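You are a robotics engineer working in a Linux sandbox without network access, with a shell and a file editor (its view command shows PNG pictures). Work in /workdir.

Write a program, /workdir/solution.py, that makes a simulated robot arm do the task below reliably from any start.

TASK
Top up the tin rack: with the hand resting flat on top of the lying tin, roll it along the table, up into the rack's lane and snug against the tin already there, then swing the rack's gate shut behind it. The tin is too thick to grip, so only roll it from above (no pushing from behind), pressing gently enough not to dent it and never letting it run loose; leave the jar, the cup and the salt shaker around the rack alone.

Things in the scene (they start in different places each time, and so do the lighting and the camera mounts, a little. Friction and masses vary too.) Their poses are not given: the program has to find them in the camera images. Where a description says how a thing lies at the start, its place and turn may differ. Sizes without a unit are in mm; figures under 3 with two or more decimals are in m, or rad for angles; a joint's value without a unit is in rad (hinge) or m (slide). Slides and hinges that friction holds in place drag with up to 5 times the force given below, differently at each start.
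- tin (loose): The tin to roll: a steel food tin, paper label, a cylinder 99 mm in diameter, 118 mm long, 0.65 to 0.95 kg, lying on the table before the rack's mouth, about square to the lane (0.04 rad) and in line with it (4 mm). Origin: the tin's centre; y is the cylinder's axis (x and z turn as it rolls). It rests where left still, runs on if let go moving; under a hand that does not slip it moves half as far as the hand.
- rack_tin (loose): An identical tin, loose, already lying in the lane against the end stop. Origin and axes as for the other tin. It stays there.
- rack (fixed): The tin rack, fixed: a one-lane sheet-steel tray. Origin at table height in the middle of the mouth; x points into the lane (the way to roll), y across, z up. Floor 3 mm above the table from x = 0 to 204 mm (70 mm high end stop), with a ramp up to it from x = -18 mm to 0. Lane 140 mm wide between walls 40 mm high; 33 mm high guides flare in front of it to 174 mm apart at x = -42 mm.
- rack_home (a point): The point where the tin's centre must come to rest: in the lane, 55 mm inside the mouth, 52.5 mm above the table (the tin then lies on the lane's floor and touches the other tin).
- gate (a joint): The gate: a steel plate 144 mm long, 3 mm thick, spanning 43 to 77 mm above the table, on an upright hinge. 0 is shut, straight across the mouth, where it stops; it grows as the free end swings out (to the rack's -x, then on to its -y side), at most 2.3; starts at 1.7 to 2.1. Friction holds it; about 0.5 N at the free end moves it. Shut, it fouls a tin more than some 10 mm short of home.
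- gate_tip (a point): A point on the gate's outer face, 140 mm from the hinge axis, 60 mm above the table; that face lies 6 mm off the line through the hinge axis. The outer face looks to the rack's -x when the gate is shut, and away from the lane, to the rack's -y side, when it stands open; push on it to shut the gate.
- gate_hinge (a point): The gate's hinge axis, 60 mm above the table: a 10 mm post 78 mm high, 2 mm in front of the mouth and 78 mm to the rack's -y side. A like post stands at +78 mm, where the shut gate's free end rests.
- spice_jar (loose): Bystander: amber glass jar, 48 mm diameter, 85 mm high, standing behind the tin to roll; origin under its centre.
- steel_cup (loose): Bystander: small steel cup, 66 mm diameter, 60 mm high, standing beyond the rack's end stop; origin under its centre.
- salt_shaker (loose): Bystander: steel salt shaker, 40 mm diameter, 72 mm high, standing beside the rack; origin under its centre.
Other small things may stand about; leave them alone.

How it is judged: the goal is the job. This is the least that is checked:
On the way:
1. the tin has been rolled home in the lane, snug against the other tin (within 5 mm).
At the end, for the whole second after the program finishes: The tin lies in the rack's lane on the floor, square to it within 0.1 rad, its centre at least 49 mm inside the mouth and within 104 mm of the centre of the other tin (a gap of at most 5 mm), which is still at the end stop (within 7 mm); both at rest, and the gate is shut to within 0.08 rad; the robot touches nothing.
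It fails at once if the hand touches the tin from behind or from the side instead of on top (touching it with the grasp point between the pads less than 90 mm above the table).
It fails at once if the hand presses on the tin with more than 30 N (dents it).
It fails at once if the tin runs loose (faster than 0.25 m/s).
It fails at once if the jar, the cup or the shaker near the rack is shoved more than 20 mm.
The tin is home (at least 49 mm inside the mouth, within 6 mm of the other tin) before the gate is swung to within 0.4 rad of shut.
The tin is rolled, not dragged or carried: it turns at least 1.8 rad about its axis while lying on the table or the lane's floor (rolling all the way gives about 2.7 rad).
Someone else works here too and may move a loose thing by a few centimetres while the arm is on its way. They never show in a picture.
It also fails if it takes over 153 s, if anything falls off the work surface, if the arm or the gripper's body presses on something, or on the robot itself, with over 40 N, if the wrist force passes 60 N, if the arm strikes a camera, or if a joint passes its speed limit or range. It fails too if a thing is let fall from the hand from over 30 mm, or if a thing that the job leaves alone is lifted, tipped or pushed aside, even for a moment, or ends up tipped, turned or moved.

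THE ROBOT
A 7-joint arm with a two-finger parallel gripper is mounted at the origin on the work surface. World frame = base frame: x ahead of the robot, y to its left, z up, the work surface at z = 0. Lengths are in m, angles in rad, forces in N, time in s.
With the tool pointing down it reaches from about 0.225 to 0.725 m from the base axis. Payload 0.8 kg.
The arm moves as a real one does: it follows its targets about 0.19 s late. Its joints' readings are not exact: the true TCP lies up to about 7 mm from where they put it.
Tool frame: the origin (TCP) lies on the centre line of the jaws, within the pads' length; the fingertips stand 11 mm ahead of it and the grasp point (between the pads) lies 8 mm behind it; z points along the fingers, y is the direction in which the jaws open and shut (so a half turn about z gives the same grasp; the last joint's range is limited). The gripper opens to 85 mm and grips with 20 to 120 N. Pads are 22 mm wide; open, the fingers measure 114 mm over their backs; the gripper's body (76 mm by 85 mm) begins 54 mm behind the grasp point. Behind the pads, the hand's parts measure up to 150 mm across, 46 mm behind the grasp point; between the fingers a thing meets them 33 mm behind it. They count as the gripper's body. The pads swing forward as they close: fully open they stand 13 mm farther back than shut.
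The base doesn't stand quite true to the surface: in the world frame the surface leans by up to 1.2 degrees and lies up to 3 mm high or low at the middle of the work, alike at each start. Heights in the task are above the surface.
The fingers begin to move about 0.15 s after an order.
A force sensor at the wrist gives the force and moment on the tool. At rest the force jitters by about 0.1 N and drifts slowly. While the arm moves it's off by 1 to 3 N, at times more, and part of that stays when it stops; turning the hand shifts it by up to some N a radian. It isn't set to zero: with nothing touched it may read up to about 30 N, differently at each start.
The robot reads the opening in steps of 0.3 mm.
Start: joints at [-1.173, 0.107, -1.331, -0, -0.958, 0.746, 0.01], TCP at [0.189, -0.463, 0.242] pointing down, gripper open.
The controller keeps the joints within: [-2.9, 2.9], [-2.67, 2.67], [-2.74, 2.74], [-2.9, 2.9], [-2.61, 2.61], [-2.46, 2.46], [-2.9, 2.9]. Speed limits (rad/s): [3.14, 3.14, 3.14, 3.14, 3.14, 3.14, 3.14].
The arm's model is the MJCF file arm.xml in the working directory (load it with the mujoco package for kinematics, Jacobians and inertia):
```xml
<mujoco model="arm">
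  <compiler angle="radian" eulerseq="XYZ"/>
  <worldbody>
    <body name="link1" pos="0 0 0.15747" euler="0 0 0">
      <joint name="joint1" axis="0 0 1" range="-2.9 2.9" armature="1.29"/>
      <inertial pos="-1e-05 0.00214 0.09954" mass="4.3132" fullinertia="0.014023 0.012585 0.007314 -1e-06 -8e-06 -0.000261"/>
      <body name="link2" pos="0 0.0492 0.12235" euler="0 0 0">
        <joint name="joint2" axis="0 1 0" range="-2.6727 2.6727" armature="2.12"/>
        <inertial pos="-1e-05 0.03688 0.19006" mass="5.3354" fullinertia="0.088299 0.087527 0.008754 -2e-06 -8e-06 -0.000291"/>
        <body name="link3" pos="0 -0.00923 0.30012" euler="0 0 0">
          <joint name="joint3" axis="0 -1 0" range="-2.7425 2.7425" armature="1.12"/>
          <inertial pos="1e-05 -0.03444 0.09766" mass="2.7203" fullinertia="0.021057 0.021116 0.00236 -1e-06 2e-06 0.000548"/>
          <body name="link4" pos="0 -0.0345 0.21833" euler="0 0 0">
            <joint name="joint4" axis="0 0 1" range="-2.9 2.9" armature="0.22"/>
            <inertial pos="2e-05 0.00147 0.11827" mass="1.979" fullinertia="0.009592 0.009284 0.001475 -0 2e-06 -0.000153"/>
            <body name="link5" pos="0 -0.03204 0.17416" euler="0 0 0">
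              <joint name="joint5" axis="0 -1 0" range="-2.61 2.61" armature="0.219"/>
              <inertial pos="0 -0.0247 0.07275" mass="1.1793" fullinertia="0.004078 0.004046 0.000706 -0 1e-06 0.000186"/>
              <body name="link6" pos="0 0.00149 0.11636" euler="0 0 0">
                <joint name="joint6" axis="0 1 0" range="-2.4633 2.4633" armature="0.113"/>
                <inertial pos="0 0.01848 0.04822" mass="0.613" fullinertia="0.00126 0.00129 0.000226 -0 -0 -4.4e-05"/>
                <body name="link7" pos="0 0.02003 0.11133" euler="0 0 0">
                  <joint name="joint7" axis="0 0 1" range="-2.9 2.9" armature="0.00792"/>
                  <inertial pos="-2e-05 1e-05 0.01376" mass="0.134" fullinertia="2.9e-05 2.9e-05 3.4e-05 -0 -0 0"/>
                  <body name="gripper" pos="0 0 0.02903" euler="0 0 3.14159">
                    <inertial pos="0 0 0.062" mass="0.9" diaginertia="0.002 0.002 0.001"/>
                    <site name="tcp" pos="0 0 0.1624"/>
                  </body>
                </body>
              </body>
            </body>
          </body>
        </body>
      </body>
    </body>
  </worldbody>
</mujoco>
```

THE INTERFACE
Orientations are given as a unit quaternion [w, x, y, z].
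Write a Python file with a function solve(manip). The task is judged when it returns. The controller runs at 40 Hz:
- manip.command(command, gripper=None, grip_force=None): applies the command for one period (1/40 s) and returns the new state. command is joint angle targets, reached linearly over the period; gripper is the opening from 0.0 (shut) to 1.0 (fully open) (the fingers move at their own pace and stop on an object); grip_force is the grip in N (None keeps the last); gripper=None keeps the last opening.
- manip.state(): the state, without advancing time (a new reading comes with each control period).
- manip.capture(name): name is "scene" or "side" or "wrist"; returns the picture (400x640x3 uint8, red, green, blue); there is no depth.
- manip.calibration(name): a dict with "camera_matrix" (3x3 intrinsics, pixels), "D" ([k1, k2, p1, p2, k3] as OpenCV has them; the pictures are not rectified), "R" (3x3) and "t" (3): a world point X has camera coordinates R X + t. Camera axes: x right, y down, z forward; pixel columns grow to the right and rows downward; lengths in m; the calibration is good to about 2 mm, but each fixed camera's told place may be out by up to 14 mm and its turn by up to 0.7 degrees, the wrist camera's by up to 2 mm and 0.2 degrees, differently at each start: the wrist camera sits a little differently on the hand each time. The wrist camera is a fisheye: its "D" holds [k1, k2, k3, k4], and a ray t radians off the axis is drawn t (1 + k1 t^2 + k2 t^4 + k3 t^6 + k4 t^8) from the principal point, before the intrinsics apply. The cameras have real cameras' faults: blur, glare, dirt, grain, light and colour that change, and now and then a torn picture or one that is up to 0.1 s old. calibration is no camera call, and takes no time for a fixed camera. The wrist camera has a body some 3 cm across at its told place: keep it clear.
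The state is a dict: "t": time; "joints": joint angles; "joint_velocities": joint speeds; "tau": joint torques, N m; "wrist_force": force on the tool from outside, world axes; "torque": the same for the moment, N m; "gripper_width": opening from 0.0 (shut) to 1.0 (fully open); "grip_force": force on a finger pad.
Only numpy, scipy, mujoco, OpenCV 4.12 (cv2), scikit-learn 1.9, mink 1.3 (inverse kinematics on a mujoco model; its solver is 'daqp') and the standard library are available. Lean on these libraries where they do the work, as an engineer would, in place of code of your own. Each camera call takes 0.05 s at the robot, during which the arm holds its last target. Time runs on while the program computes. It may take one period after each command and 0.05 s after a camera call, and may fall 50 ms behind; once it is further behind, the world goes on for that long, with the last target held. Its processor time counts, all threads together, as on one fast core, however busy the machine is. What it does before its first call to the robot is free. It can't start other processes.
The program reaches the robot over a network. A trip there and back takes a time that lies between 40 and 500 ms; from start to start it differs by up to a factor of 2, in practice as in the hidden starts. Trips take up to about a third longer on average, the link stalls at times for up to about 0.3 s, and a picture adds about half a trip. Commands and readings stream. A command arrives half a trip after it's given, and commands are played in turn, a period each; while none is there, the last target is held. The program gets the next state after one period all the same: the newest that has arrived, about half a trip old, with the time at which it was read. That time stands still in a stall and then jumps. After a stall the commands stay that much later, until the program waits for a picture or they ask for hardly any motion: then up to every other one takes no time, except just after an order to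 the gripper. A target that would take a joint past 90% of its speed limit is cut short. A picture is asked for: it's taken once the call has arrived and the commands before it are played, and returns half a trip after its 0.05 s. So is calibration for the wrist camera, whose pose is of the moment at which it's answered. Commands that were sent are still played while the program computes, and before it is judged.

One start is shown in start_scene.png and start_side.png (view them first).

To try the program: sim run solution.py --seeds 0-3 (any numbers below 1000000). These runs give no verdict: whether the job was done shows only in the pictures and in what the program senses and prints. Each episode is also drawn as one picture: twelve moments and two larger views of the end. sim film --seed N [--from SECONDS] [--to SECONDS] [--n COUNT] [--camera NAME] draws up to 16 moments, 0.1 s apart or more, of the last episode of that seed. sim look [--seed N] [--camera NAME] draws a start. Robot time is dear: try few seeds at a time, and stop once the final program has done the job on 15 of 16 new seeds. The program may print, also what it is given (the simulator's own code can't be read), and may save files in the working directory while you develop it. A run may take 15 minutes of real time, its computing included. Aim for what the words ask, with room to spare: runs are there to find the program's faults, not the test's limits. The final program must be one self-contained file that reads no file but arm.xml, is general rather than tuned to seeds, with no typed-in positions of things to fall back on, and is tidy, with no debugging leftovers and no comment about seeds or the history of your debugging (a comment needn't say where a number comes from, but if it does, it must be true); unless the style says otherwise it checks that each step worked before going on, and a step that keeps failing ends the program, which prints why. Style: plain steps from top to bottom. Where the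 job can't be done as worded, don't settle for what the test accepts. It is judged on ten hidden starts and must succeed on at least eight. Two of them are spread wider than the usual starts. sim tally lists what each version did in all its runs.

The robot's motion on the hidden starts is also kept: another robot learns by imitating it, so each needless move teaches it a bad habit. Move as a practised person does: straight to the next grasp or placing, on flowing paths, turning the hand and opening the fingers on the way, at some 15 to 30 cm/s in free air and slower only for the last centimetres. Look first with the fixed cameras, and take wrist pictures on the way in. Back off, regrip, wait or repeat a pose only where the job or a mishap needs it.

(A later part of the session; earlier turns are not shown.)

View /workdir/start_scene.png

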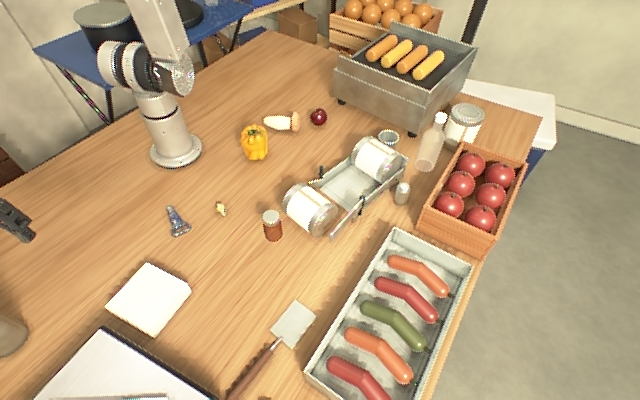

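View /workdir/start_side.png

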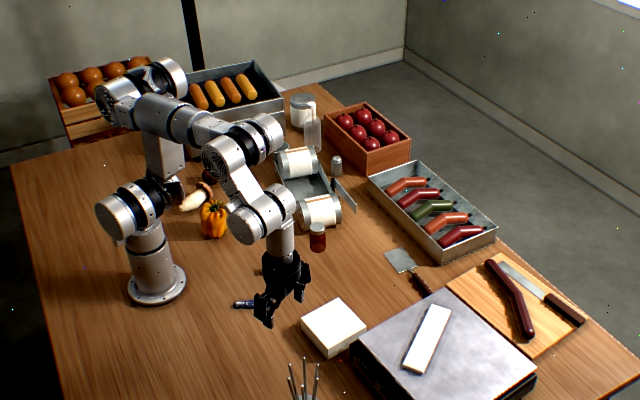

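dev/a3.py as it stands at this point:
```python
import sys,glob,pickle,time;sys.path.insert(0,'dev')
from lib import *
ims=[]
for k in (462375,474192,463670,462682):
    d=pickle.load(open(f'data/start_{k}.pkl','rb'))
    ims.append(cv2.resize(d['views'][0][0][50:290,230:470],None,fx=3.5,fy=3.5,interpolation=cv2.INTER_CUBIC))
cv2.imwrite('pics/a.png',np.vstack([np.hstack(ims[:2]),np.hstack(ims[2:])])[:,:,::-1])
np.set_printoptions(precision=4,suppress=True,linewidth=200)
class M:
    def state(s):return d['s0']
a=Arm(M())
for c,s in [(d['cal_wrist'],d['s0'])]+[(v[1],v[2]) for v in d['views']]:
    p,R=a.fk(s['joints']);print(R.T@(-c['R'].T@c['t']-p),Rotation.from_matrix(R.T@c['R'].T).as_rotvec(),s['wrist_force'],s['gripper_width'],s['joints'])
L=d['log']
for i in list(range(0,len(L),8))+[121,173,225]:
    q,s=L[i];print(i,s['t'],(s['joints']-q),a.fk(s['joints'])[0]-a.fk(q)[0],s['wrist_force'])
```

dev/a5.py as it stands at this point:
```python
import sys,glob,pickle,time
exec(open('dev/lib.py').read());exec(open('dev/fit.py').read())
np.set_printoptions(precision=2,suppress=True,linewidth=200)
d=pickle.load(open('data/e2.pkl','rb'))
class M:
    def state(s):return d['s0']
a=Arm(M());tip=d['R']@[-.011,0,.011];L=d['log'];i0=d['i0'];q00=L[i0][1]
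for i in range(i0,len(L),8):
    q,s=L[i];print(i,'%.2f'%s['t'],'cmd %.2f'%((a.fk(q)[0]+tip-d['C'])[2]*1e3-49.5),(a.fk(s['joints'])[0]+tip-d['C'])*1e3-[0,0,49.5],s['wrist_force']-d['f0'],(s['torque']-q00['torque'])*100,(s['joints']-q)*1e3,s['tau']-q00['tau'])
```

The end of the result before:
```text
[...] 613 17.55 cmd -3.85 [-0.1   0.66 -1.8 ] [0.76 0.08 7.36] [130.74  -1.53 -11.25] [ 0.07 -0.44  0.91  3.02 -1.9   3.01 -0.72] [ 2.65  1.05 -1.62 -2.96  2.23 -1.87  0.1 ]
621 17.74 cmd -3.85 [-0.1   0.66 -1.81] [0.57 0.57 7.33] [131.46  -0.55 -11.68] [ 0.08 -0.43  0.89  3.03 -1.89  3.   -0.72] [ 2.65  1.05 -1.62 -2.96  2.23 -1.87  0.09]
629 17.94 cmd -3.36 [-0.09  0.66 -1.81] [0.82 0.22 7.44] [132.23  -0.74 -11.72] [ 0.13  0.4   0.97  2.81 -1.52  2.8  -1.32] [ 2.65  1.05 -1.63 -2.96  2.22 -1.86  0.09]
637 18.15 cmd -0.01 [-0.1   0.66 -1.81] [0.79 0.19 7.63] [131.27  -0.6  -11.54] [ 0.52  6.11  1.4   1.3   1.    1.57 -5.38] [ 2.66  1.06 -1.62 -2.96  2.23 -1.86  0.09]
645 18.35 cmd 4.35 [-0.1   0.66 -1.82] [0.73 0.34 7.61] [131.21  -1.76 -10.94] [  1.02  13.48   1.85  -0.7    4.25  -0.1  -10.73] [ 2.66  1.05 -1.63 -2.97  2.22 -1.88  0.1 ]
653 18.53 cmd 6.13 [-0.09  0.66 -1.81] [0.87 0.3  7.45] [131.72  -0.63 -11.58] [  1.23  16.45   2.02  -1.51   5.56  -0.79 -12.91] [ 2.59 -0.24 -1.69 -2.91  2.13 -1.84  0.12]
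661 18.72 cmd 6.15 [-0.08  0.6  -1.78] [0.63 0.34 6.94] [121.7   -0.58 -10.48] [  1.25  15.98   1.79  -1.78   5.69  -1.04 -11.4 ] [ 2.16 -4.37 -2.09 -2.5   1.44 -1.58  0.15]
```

```bash
cd /workdir; cat > dev/e3_body.py <<'E'
def solve(m):
    arm,d,s,snap=approach(m)
    C,Rt=bodies(s)['tin'];yaw=s[RYAW]+s[TYAW];u=rotz(yaw)[:,0];PH=.38;R=hand_frame(yaw,PH)
    tip=R@[-.011,0,.011];th=-.25
    arm.grip=0.
    arm.move(C+TIN_R*(np.cos(th)*UP+np.sin(th)*u)+.003*UP-tip,R,1.5);arm.hold(.7)
    f0=np.mean([l[1]['wrist_force'] for l in arm.log[-6:]],0);d['f0']=f0;d['i0']=len(arm.log);d['u']=u;d['C']=C;d['R']=R
    for i in range(120):
        st=arm.step(arm.p-.006*DT*UP,R)
        if st['wrist_force'][2]-f0[2]>3:break
    arm.hold(.7);F=arm.state['wrist_force']-f0;d['i1']=len(arm.log)
    p0=arm.p.copy();x=0;z=p0[2]
    while x<.27:
        x+=.011*DT
        F+=.25*(arm.state['wrist_force']-f0-F);pm=arm.fk(arm.state['joints'])[0]
        slope=np.clip(-(F@u)/max(F[2],4),-.4,.4)
        want=pm[2]+slope*(x-(pm-p0)@u)-.0045
        z+=np.clip(.25*(want-z),-.012*DT,.02*DT)
        p=p0+x*u;p[2]=z;arm.step(p,R)
        if F[2]>24 or F[2]<.7 or abs(F@u)>12 or pm[2]<.097:print('stop',x,F);break
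    arm.hold(.8);d['i2']=len(arm.log)
    arm.move(arm.p+.012*UP,R,1.2);arm.grip=1.
    arm.move(C+.08*u+.12*UP,hand_frame(yaw,.9),1.5);snap()
    d['log']=arm.log
    pickle.dump(d,open(f'data/e3.pkl','wb'))
E
cat dev/lib.py dev/fit.py dev/pre.py dev/e3_body.py > dev/e3.py; sim run dev/e3.py --seeds 3
cat > dev/plot.py <<'E'
import cv2,numpy as np
def plot(panels,name='pics/a.png',W=1400,H=260):
    out=[]
    for title,curves in panels:
        im=np.full((H,W,3),255,np.uint8)
        X=np.concatenate([c[0] for c in curves]);Y=np.concatenate([c[1] for c in curves])
        x0,x1,y0,y1=X.min(),X.max()+1e-9,Y.min(),Y.max()+1e-9
        f=lambda x,y:np.c_[60+(np.array(x)-x0)/(x1-x0)*(W-70),H-20-(np.array(y)-y0)/(y1-y0)*(H-40)].astype(np.int32)
        def ticks(a,b,n):
            s=10**np.floor(np.log10((b-a)/n));s*=min(k for k in (1,2,5,10) if (b-a)/(s*k)<=n);return np.arange(np.ceil(a/s)*s,b,s)
        for t in ticks(x0,x1,25):
            p=f([t],[y0])[0];cv2.line(im,(p[0],20),(p[0],H-20),(225,)*3);cv2.putText(im,'%g'%round(t,6),(p[0]-10,H-5),0,.4,(0,0,0))
        for t in ticks(y0,y1,10):
            p=f([x0],[t])[0];cv2.line(im,(60,p[1]),(W,p[1]),(225,)*3);cv2.putText(im,'%g'%round(t,6),(5,p[1]+4),0,.4,(0,0,0))
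        for c,col in zip(curves,[(0,0,220),(0,150,0),(220,0,0),(0,150,220),(180,0,180),(0,0,0),(150,150,0),(120,120,120)]*4):cv2.polylines(im,[f(*c)],False,col,1,cv2.LINE_AA)
        cv2.putText(im,title,(70,14),0,.5,(0,0,0));out.append(im)
    cv2.imwrite(name,np.vstack(out))
E
cat > dev/a6.py <<'E'
import sys,glob,pickle,time
exec(open('dev/lib.py').read());exec(open('dev/fit.py').read());exec(open('dev/plot.py').read())
d=pickle.load(open('data/e3.pkl','rb'))
class M:
    def state(s):return d['s0']
a=Arm(M());tip=d['R']@[-.011,0,.011];L=d['log'][d['i0']:d['i2']];u=d['u'];B=np.c_[u,np.cross(UP,u),UP]
P=np.array([(a.fk(s['joints'])[0]+tip-d['C'])@B for q,s in L])*1e3;Pc=np.array([(a.fk(q)[0]+tip-d['C'])@B for q,s in L])*1e3
F=np.array([(s['wrist_force']-d['f0'])@B for q,s in L]);T=np.array([(s['torque']-L[0][1]['torque'])@B for q,s in L])
x=P[:,0];k=F[:,2]>3
plot([('z meas, cmd',[(x,P[:,2]),(Pc[:,0],Pc[:,2])]),('F u v z',[(x,F[:,i]) for i in range(3)]),('force angle deg',[(x[k],np.degrees(np.arctan2(F[k,0],F[k,2])))]),('lever',[(x[k],-1e3*T[k,1]/np.hypot(F[k,0],F[k,2]))]),('y',[(x,P[:,1])])])
cv2.imwrite('pics/b.png',cv2.resize(d['views'][-1][0][:,:,::-1],None,fx=2,fy=2))
E
python dev/a6.py
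```

View /workdir/pics/a.png

View /workdir/pics/b.png

```text
seed 3: ran (30.47 s, 0.23 s of it while the program computed)
  peaks (forces smoothed over 0.04 s; joint_speed as a share of its limit): {'wrist_N': 11.23, 'joint_speed': 0.54}
  printed:
    [ 4.8220e-01  7.6700e-02  5.0000e-04  1.6116e+00 -8.9000e-03 -6.8000e-03
     -1.2430e-01 -3.7000e-03  3.6000e-03  1.5310e-01  1.0000e-04  6.7000e-03
      1.9000e+00]
    stop 0.15262499999999893 [1.49402243 1.59347939 8.57297555]
seed 3 drawn, picture: /workdir/pics/film_8_3.png
1 run
```

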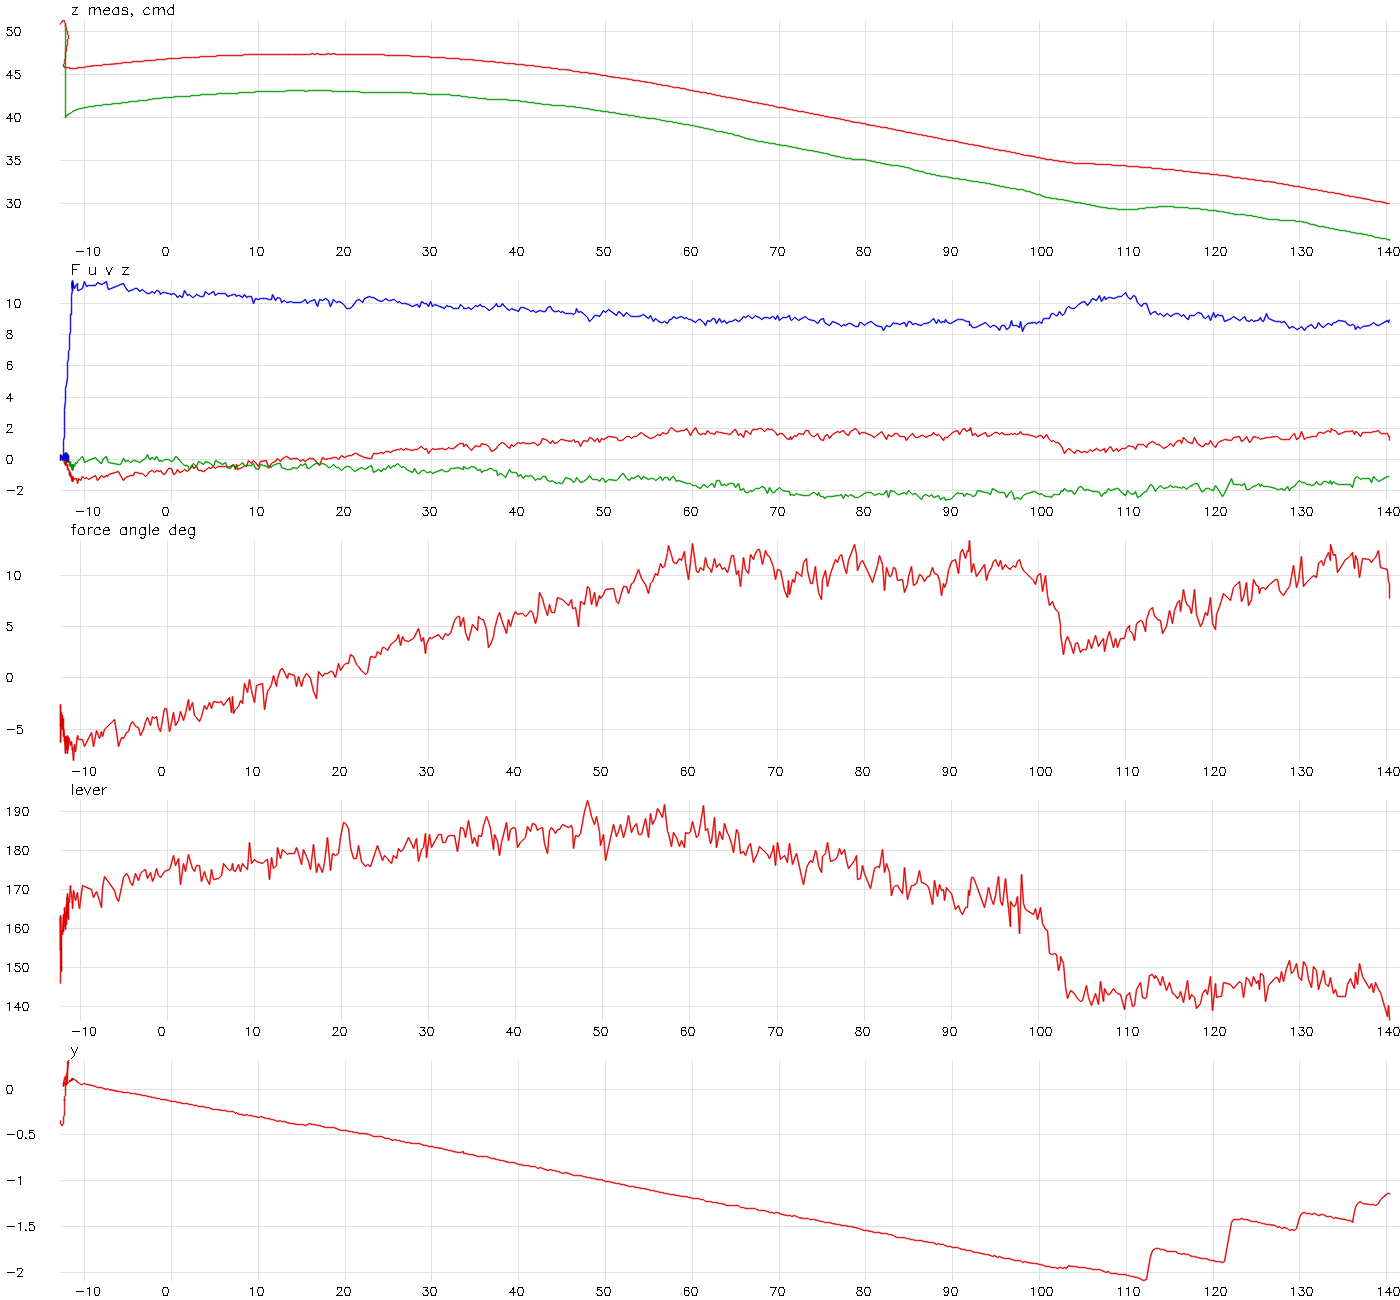

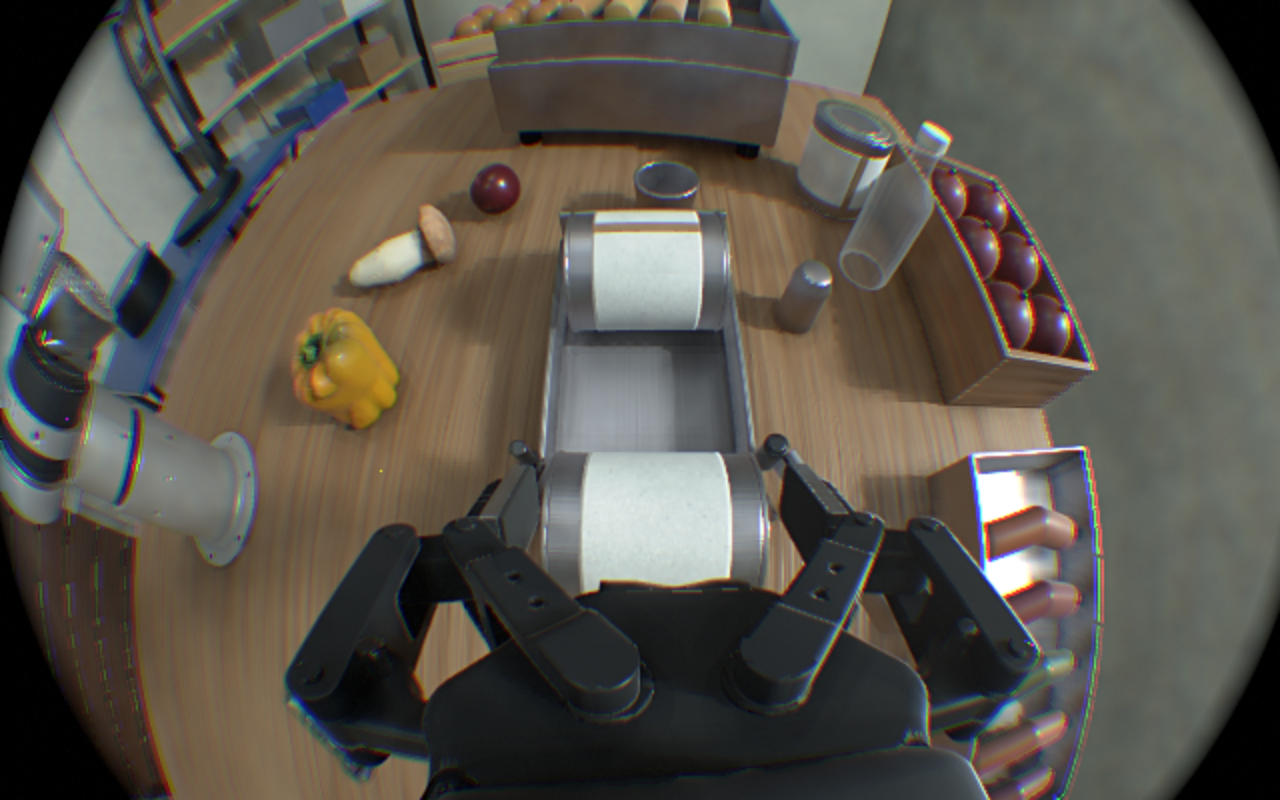

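```bash
cd /workdir; cat > dev/e3_body.py <<'E'
def solve(m):
    arm,d,s,snap=approach(m)
    C,Rt=bodies(s)['tin'];yaw=s[RYAW]+s[TYAW];u=rotz(yaw)[:,0];PH=.38;R=hand_frame(yaw,PH);v=np.cross(UP,u)
    TIP=np.array([-.011,0,.011]);tip=R@TIP;th=-.35
    arm.grip=0.
    arm.move(C+TIN_R*(np.cos(th)*UP+np.sin(th)*u)+.003*UP-tip,R,1.5);arm.hold(.7)
    f0=np.mean([l[1]['wrist_force'] for l in arm.log[-6:]],0);d['f0']=f0;d['i0']=len(arm.log);d['u']=u;d['C']=C;d['R']=R
    for i in range(120):
        st=arm.step(arm.p-.006*DT*UP,R)
        if st['wrist_force'][2]-f0[2]>3:break
    arm.hold(.7);F=arm.state['wrist_force']-f0;d['i1']=len(arm.log)
    p0=arm.p+tip;x=0;z=p0[2];y=0
    while x<.275:
        x+=.012*DT
        R=hand_frame(yaw,np.interp(x,[0,.05],[.38,.2]))
        F+=.25*(arm.state['wrist_force']-f0-F);pm,Rm=arm.fk(arm.state['joints']);g=pm[2];pm=pm+Rm@TIP
        slope=np.clip(-(F@u)/max(F[2],4),-.4,.4)
        want=pm[2]+slope*(x-(pm-p0)@u)-.0045
        z+=np.clip(.25*(want-z),-.012*DT,.02*DT);y+=(F@v)*.0004*DT
        p=p0+x*u+y*v;p[2]=z;arm.step(p-R@TIP,R)
        if F[2]>24 or F[2]<.7 or abs(F@u)>12 or g<.096:print('stop',x,F);break
    arm.hold(.8);d['i2']=len(arm.log)
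    arm.move(arm.p+.015*UP,R,1.2);arm.grip=1.
    arm.move(C+.09*u+.12*UP,hand_frame(yaw,.9),1.5);snap()
    d['log']=arm.log
    pickle.dump(d,open(f'data/e4.pkl','wb'))
E
cat dev/lib.py dev/fit.py dev/pre.py dev/e3_body.py > dev/e3.py; sim run dev/e3.py --seeds 3
cat > dev/a6.py <<'E'
import sys,glob,pickle,time
exec(open('dev/lib.py').read());exec(open('dev/fit.py').read());exec(open('dev/plot.py').read())
d=pickle.load(open('data/e4.pkl','rb'))
class M:
    def state(s):return d['s0']
a=Arm(M());TIP=np.array([-.011,0,.011]);L=d['log'][d['i1']:d['i2']];u=d['u'];B=np.c_[u,np.cross(UP,u),UP]
def tip(q):
    p,R=a.fk(q);return (p+R@TIP-d['C'])@B
P=np.array([tip(s['joints']) for q,s in L])*1e3;Pc=np.array([tip(q) for q,s in L])*1e3
F=np.array([(s['wrist_force']-d['f0'])@B for q,s in L]);T=np.array([(s['torque']-d['log'][d['i0']][1]['torque'])@B for q,s in L])
x=P[:,0];k=F[:,2]>3
plot([('z meas, cmd',[(x,P[:,2]),(Pc[:,0],Pc[:,2])]),('F u v z',[(x,F[:,i]) for i in range(3)]),('force angle deg',[(x[k],np.degrees(np.arctan2(F[k,0],F[k,2])))]),('lever',[(x[k],-1e3*T[k,1]/np.hypot(F[k,0],F[k,2]))]),('y',[(x,P[:,1])])])
cv2.imwrite('pics/b.png',cv2.resize(d['views'][-1][0][:,:,::-1],None,fx=2,fy=2))
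E
python dev/a6.py
```

View /workdir/pics/a.png

View /workdir/pics/film_9_3.png

```text
seed 3: ran (39.53 s, 0.24 s of it while the program computed)
  peaks (forces smoothed over 0.04 s; joint_speed as a share of its limit): {'wrist_N': 11.49, 'joint_speed': 0.54}
  printed:
    [ 4.8220e-01  7.6700e-02  5.0000e-04  1.6116e+00 -8.9000e-03 -6.8000e-03
     -1.2430e-01 -3.7000e-03  3.6000e-03  1.5310e-01  1.0000e-04  6.7000e-03
      1.9000e+00]
seed 3 drawn, picture: /workdir/pics/film_9_3.png
1 run
```

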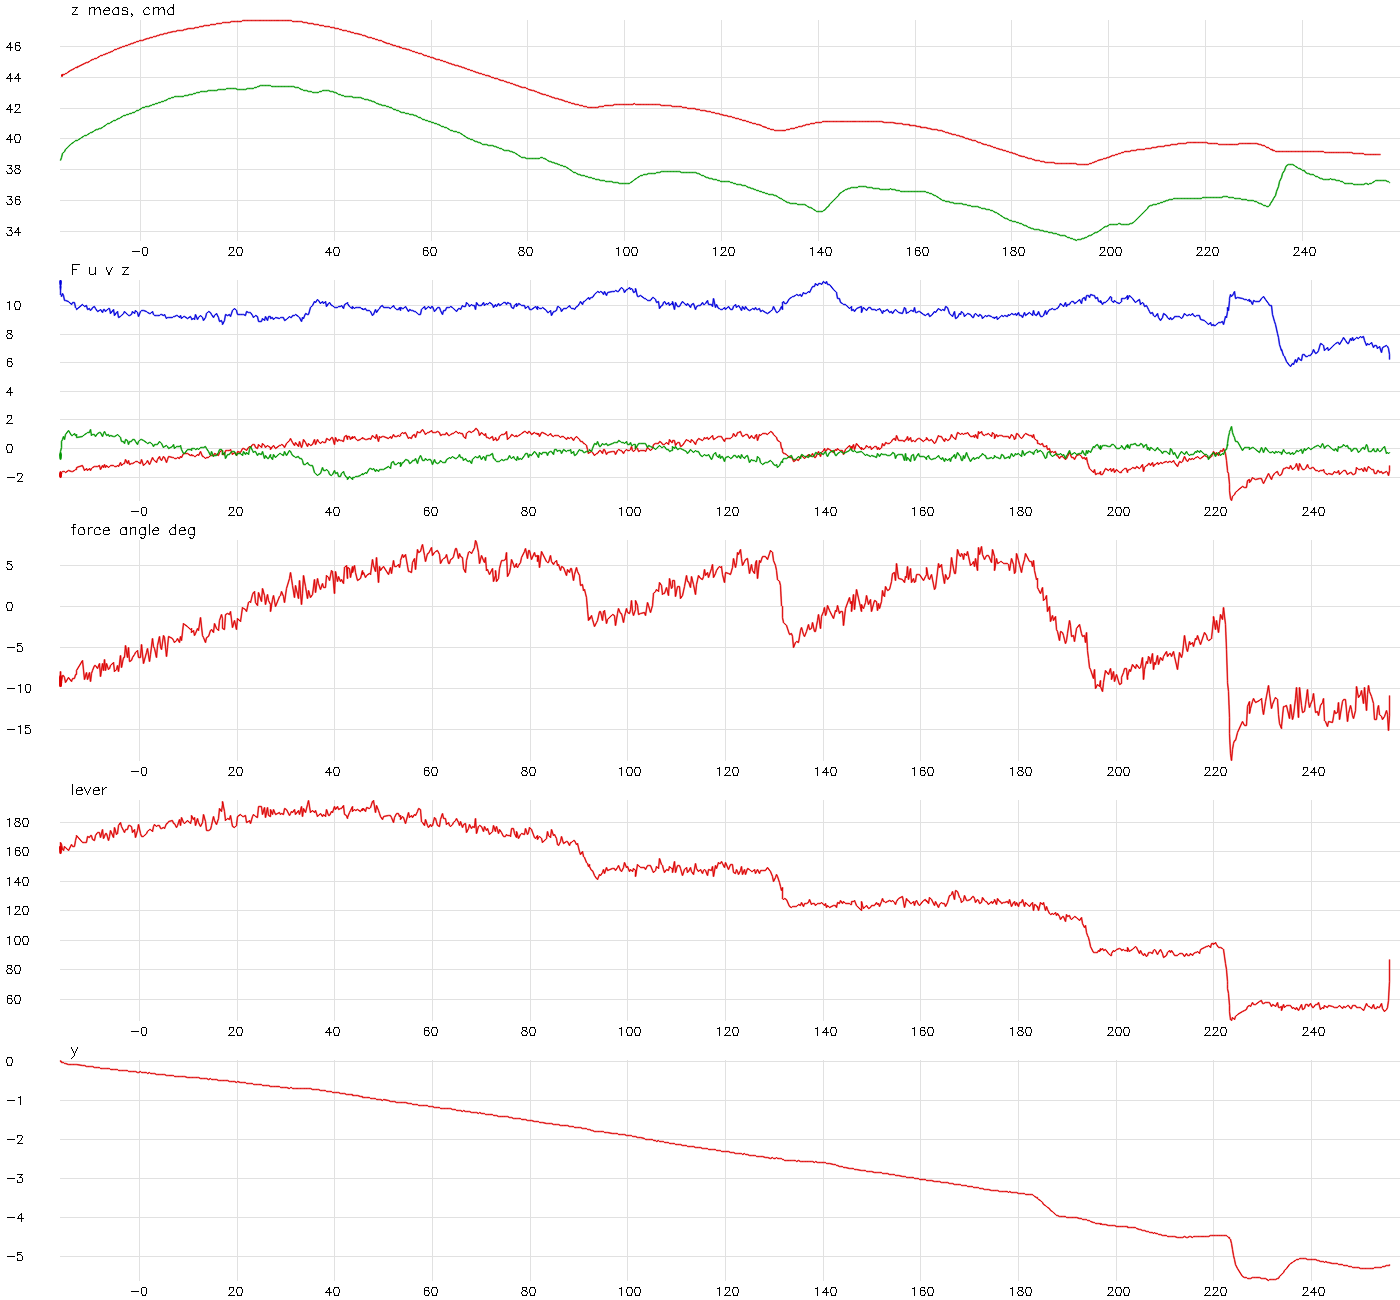

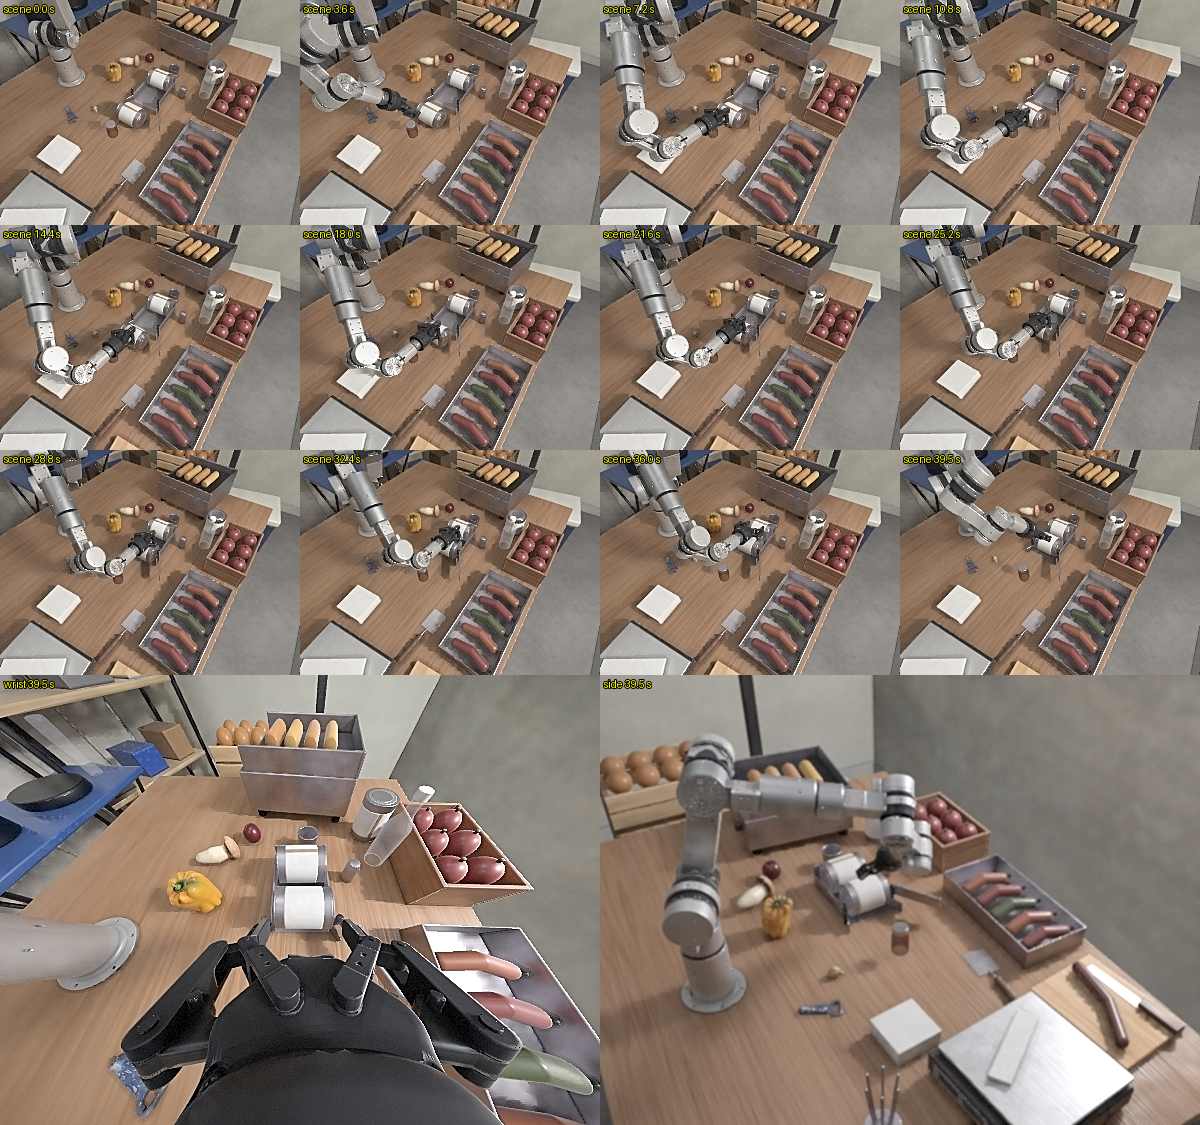

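```bash
cd /workdir; sim film --seed 3 --from 18 --to 33 --n 4 --camera side; for s in $(seq 10 33); do sim look --seed $s; done | awk '{print $2}' > /tmp/looks; python - <<'E'
import cv2,numpy as np
ims=[cv2.imread(l.strip())[90:320,170:490] for l in open('/tmp/looks')]
cv2.imwrite('pics/b.png',np.vstack([np.hstack(ims[i:i+6]) for i in range(0,24,6)]))
E
ls -t pics | grep film | head -1
```

View /workdir/pics/b.png

```text
picture: /workdir/pics/part_0_3.png
film_9_3.png
```

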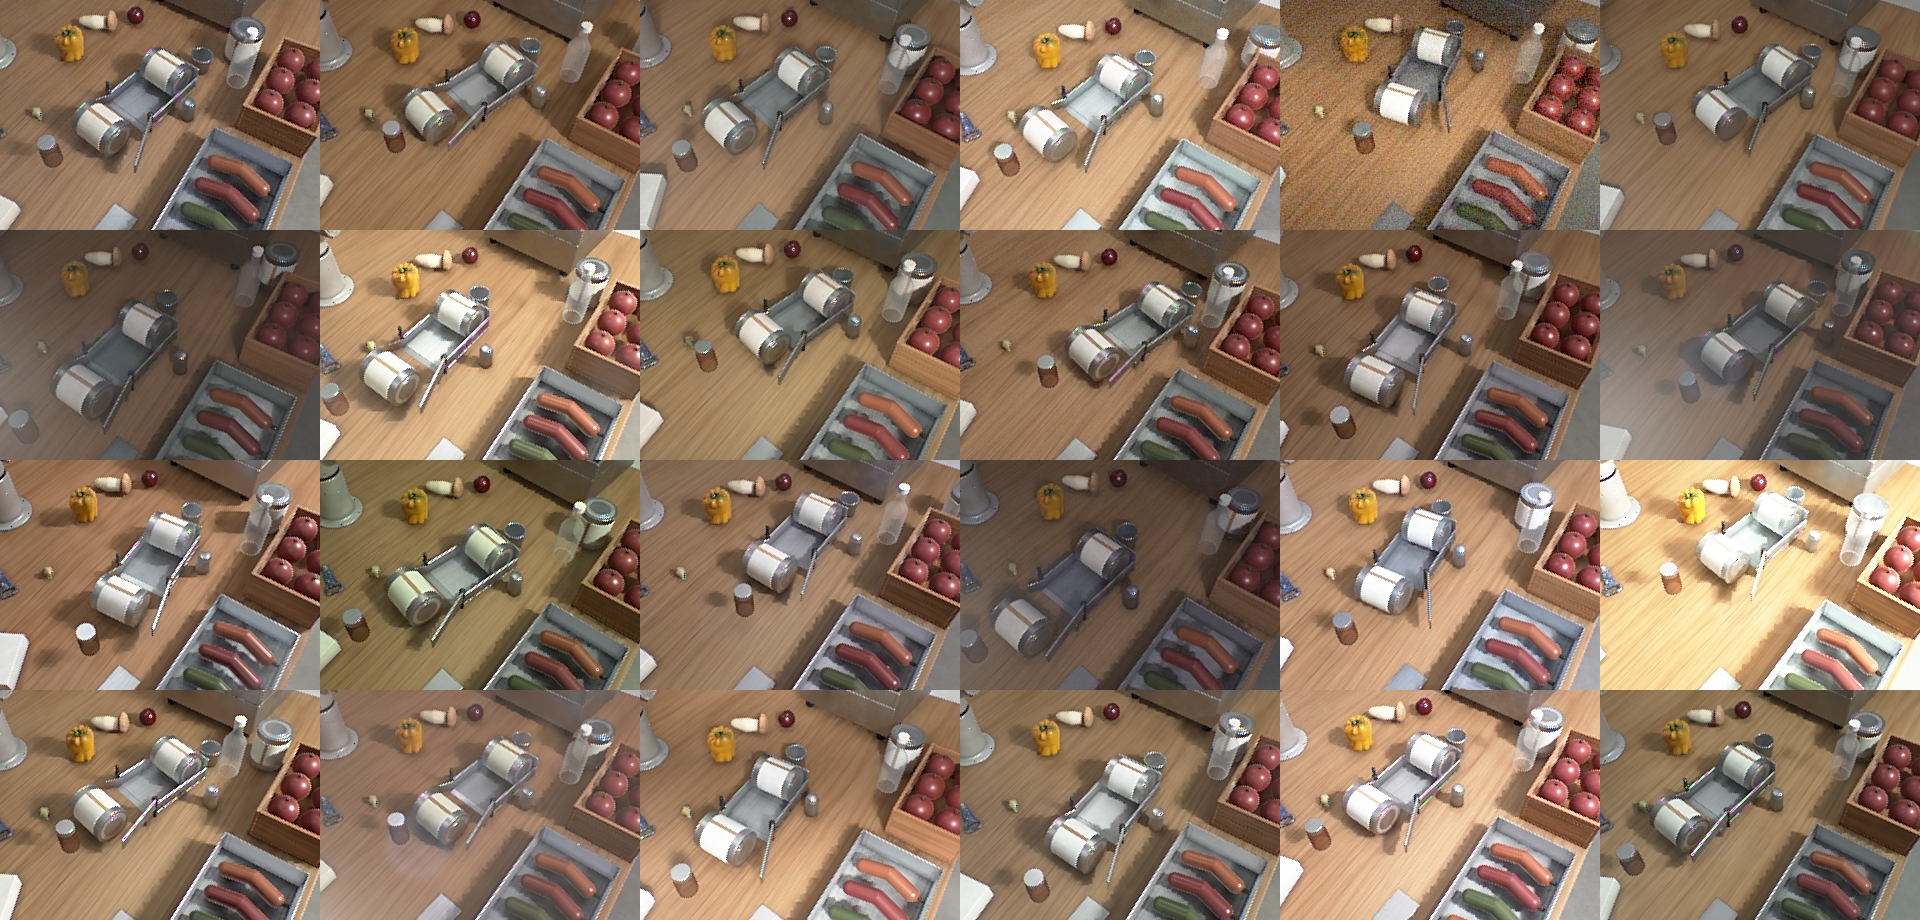

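View /workdir/pics/part_0_3.png

```bash
cd /workdir; sim film --seed 3 --from 25 --to 28 --n 2 --camera scene; cat > dev/a7.py <<'E'
import sys,glob,pickle,time
exec(open('dev/lib.py').read());exec(open('dev/fit.py').read())
np.set_printoptions(precision=3,suppress=True,linewidth=200)
d=pickle.load(open('data/e4.pkl','rb'));e=pickle.load(open('data/start_462682.pkl','rb'))
class M:
    def state(s):return d['s0']
a=Arm(M())
for q,s in d['log'][d['i1']:d['i2']:100]:
    a.fk(q);print(round(s['t'],1),q,a.data.xpos[5],a.data.xpos[6],a.data.xaxis[5])
ims=[]
for n in ('scene','side'):
    v=View(e[n],e['cal_'+n]);a.fk(e['s0']['joints'])
im=cv2.resize(e['side'][:,:,::-1],None,fx=3,fy=3,interpolation=cv2.INTER_CUBIC)
for j in (4,5):
    for off in (-.06,-.03,0,.03,.06,.09):
        c=a.data.xpos[j+1]+off*a.data.xaxis[j];R=a.data.xmat[j+1].reshape(3,3)
        if j==5:
          for t in np.linspace(0,6.28,60):
            p=v.project(c+.045*(np.cos(t)*R[:,0]+np.sin(t)*R[:,2]));cv2.circle(im,tuple((p*3+1).astype(int)),1,(0,0,255) if off else (0,255,0),-1)
cv2.imwrite('pics/b.png',im[250:1100,400:1200])
E
python dev/a7.py
```

View /workdir/pics/b.png

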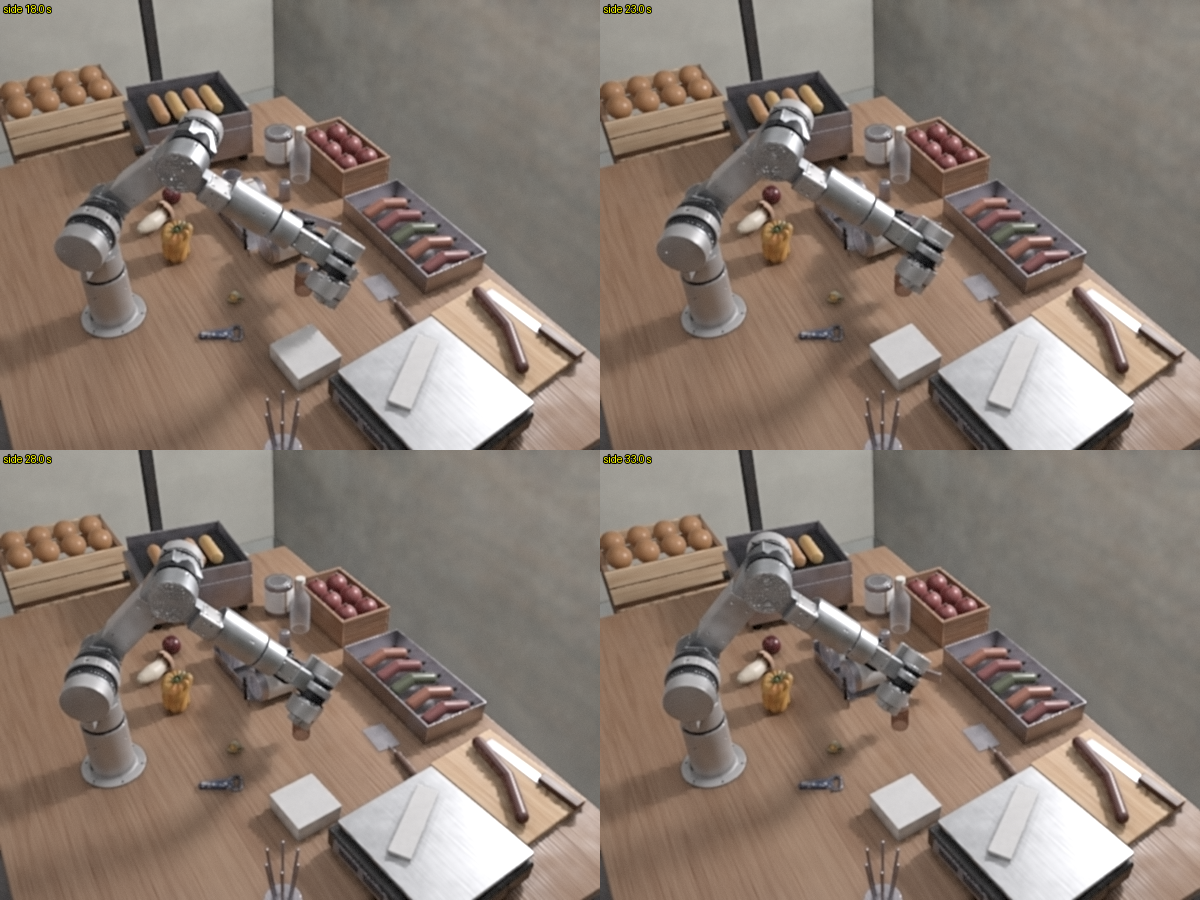

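```text
picture: /workdir/pics/part_1_3.png
9.9 [-0.72   0.85  -1.164  0.833 -0.952  1.055 -2.339] [ 0.418 -0.388  0.288] [ 0.491 -0.357  0.203] [0.682 0.297 0.668]
12.4 [-0.708  0.879 -1.2    0.903 -0.969  1.063 -2.35 ] [ 0.417 -0.376  0.258] [ 0.489 -0.337  0.175] [0.693 0.222 0.686]
15.0 [-0.684  0.893 -1.247  0.954 -0.978  1.051 -2.365] [ 0.418 -0.358  0.234] [ 0.488 -0.312  0.153] [0.707 0.171 0.687]
17.5 [-0.645  0.862 -1.312  0.971 -0.979  1.005 -2.375] [ 0.421 -0.332  0.231] [ 0.488 -0.282  0.15 ] [0.713 0.17  0.68 ]
20.0 [-0.605  0.831 -1.374  0.991 -0.979  0.96  -2.382] [ 0.423 -0.307  0.228] [ 0.487 -0.252  0.148] [0.719 0.169 0.675]
22.4 [-0.563  0.801 -1.432  1.015 -0.977  0.918 -2.389] [ 0.424 -0.281  0.226] [ 0.486 -0.222  0.147] [0.723 0.168 0.67 ]
24.9 [-0.518  0.772 -1.484  1.042 -0.976  0.878 -2.391] [ 0.425 -0.255  0.225] [ 0.485 -0.192  0.147] [0.724 0.168 0.669]
27.4 [-0.471  0.753 -1.529  1.071 -0.97   0.839 -2.396] [ 0.427 -0.228  0.221] [ 0.484 -0.162  0.144] [0.728 0.167 0.665]
29.9 [-0.422  0.724 -1.574  1.104 -0.967  0.802 -2.393] [ 0.428 -0.202  0.222] [ 0.483 -0.132  0.147] [0.726 0.168 0.667]
32.5 [-0.371  0.703 -1.612  1.138 -0.962  0.766 -2.392] [ 0.429 -0.175  0.221] [ 0.482 -0.102  0.148] [0.725 0.168 0.668]
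```

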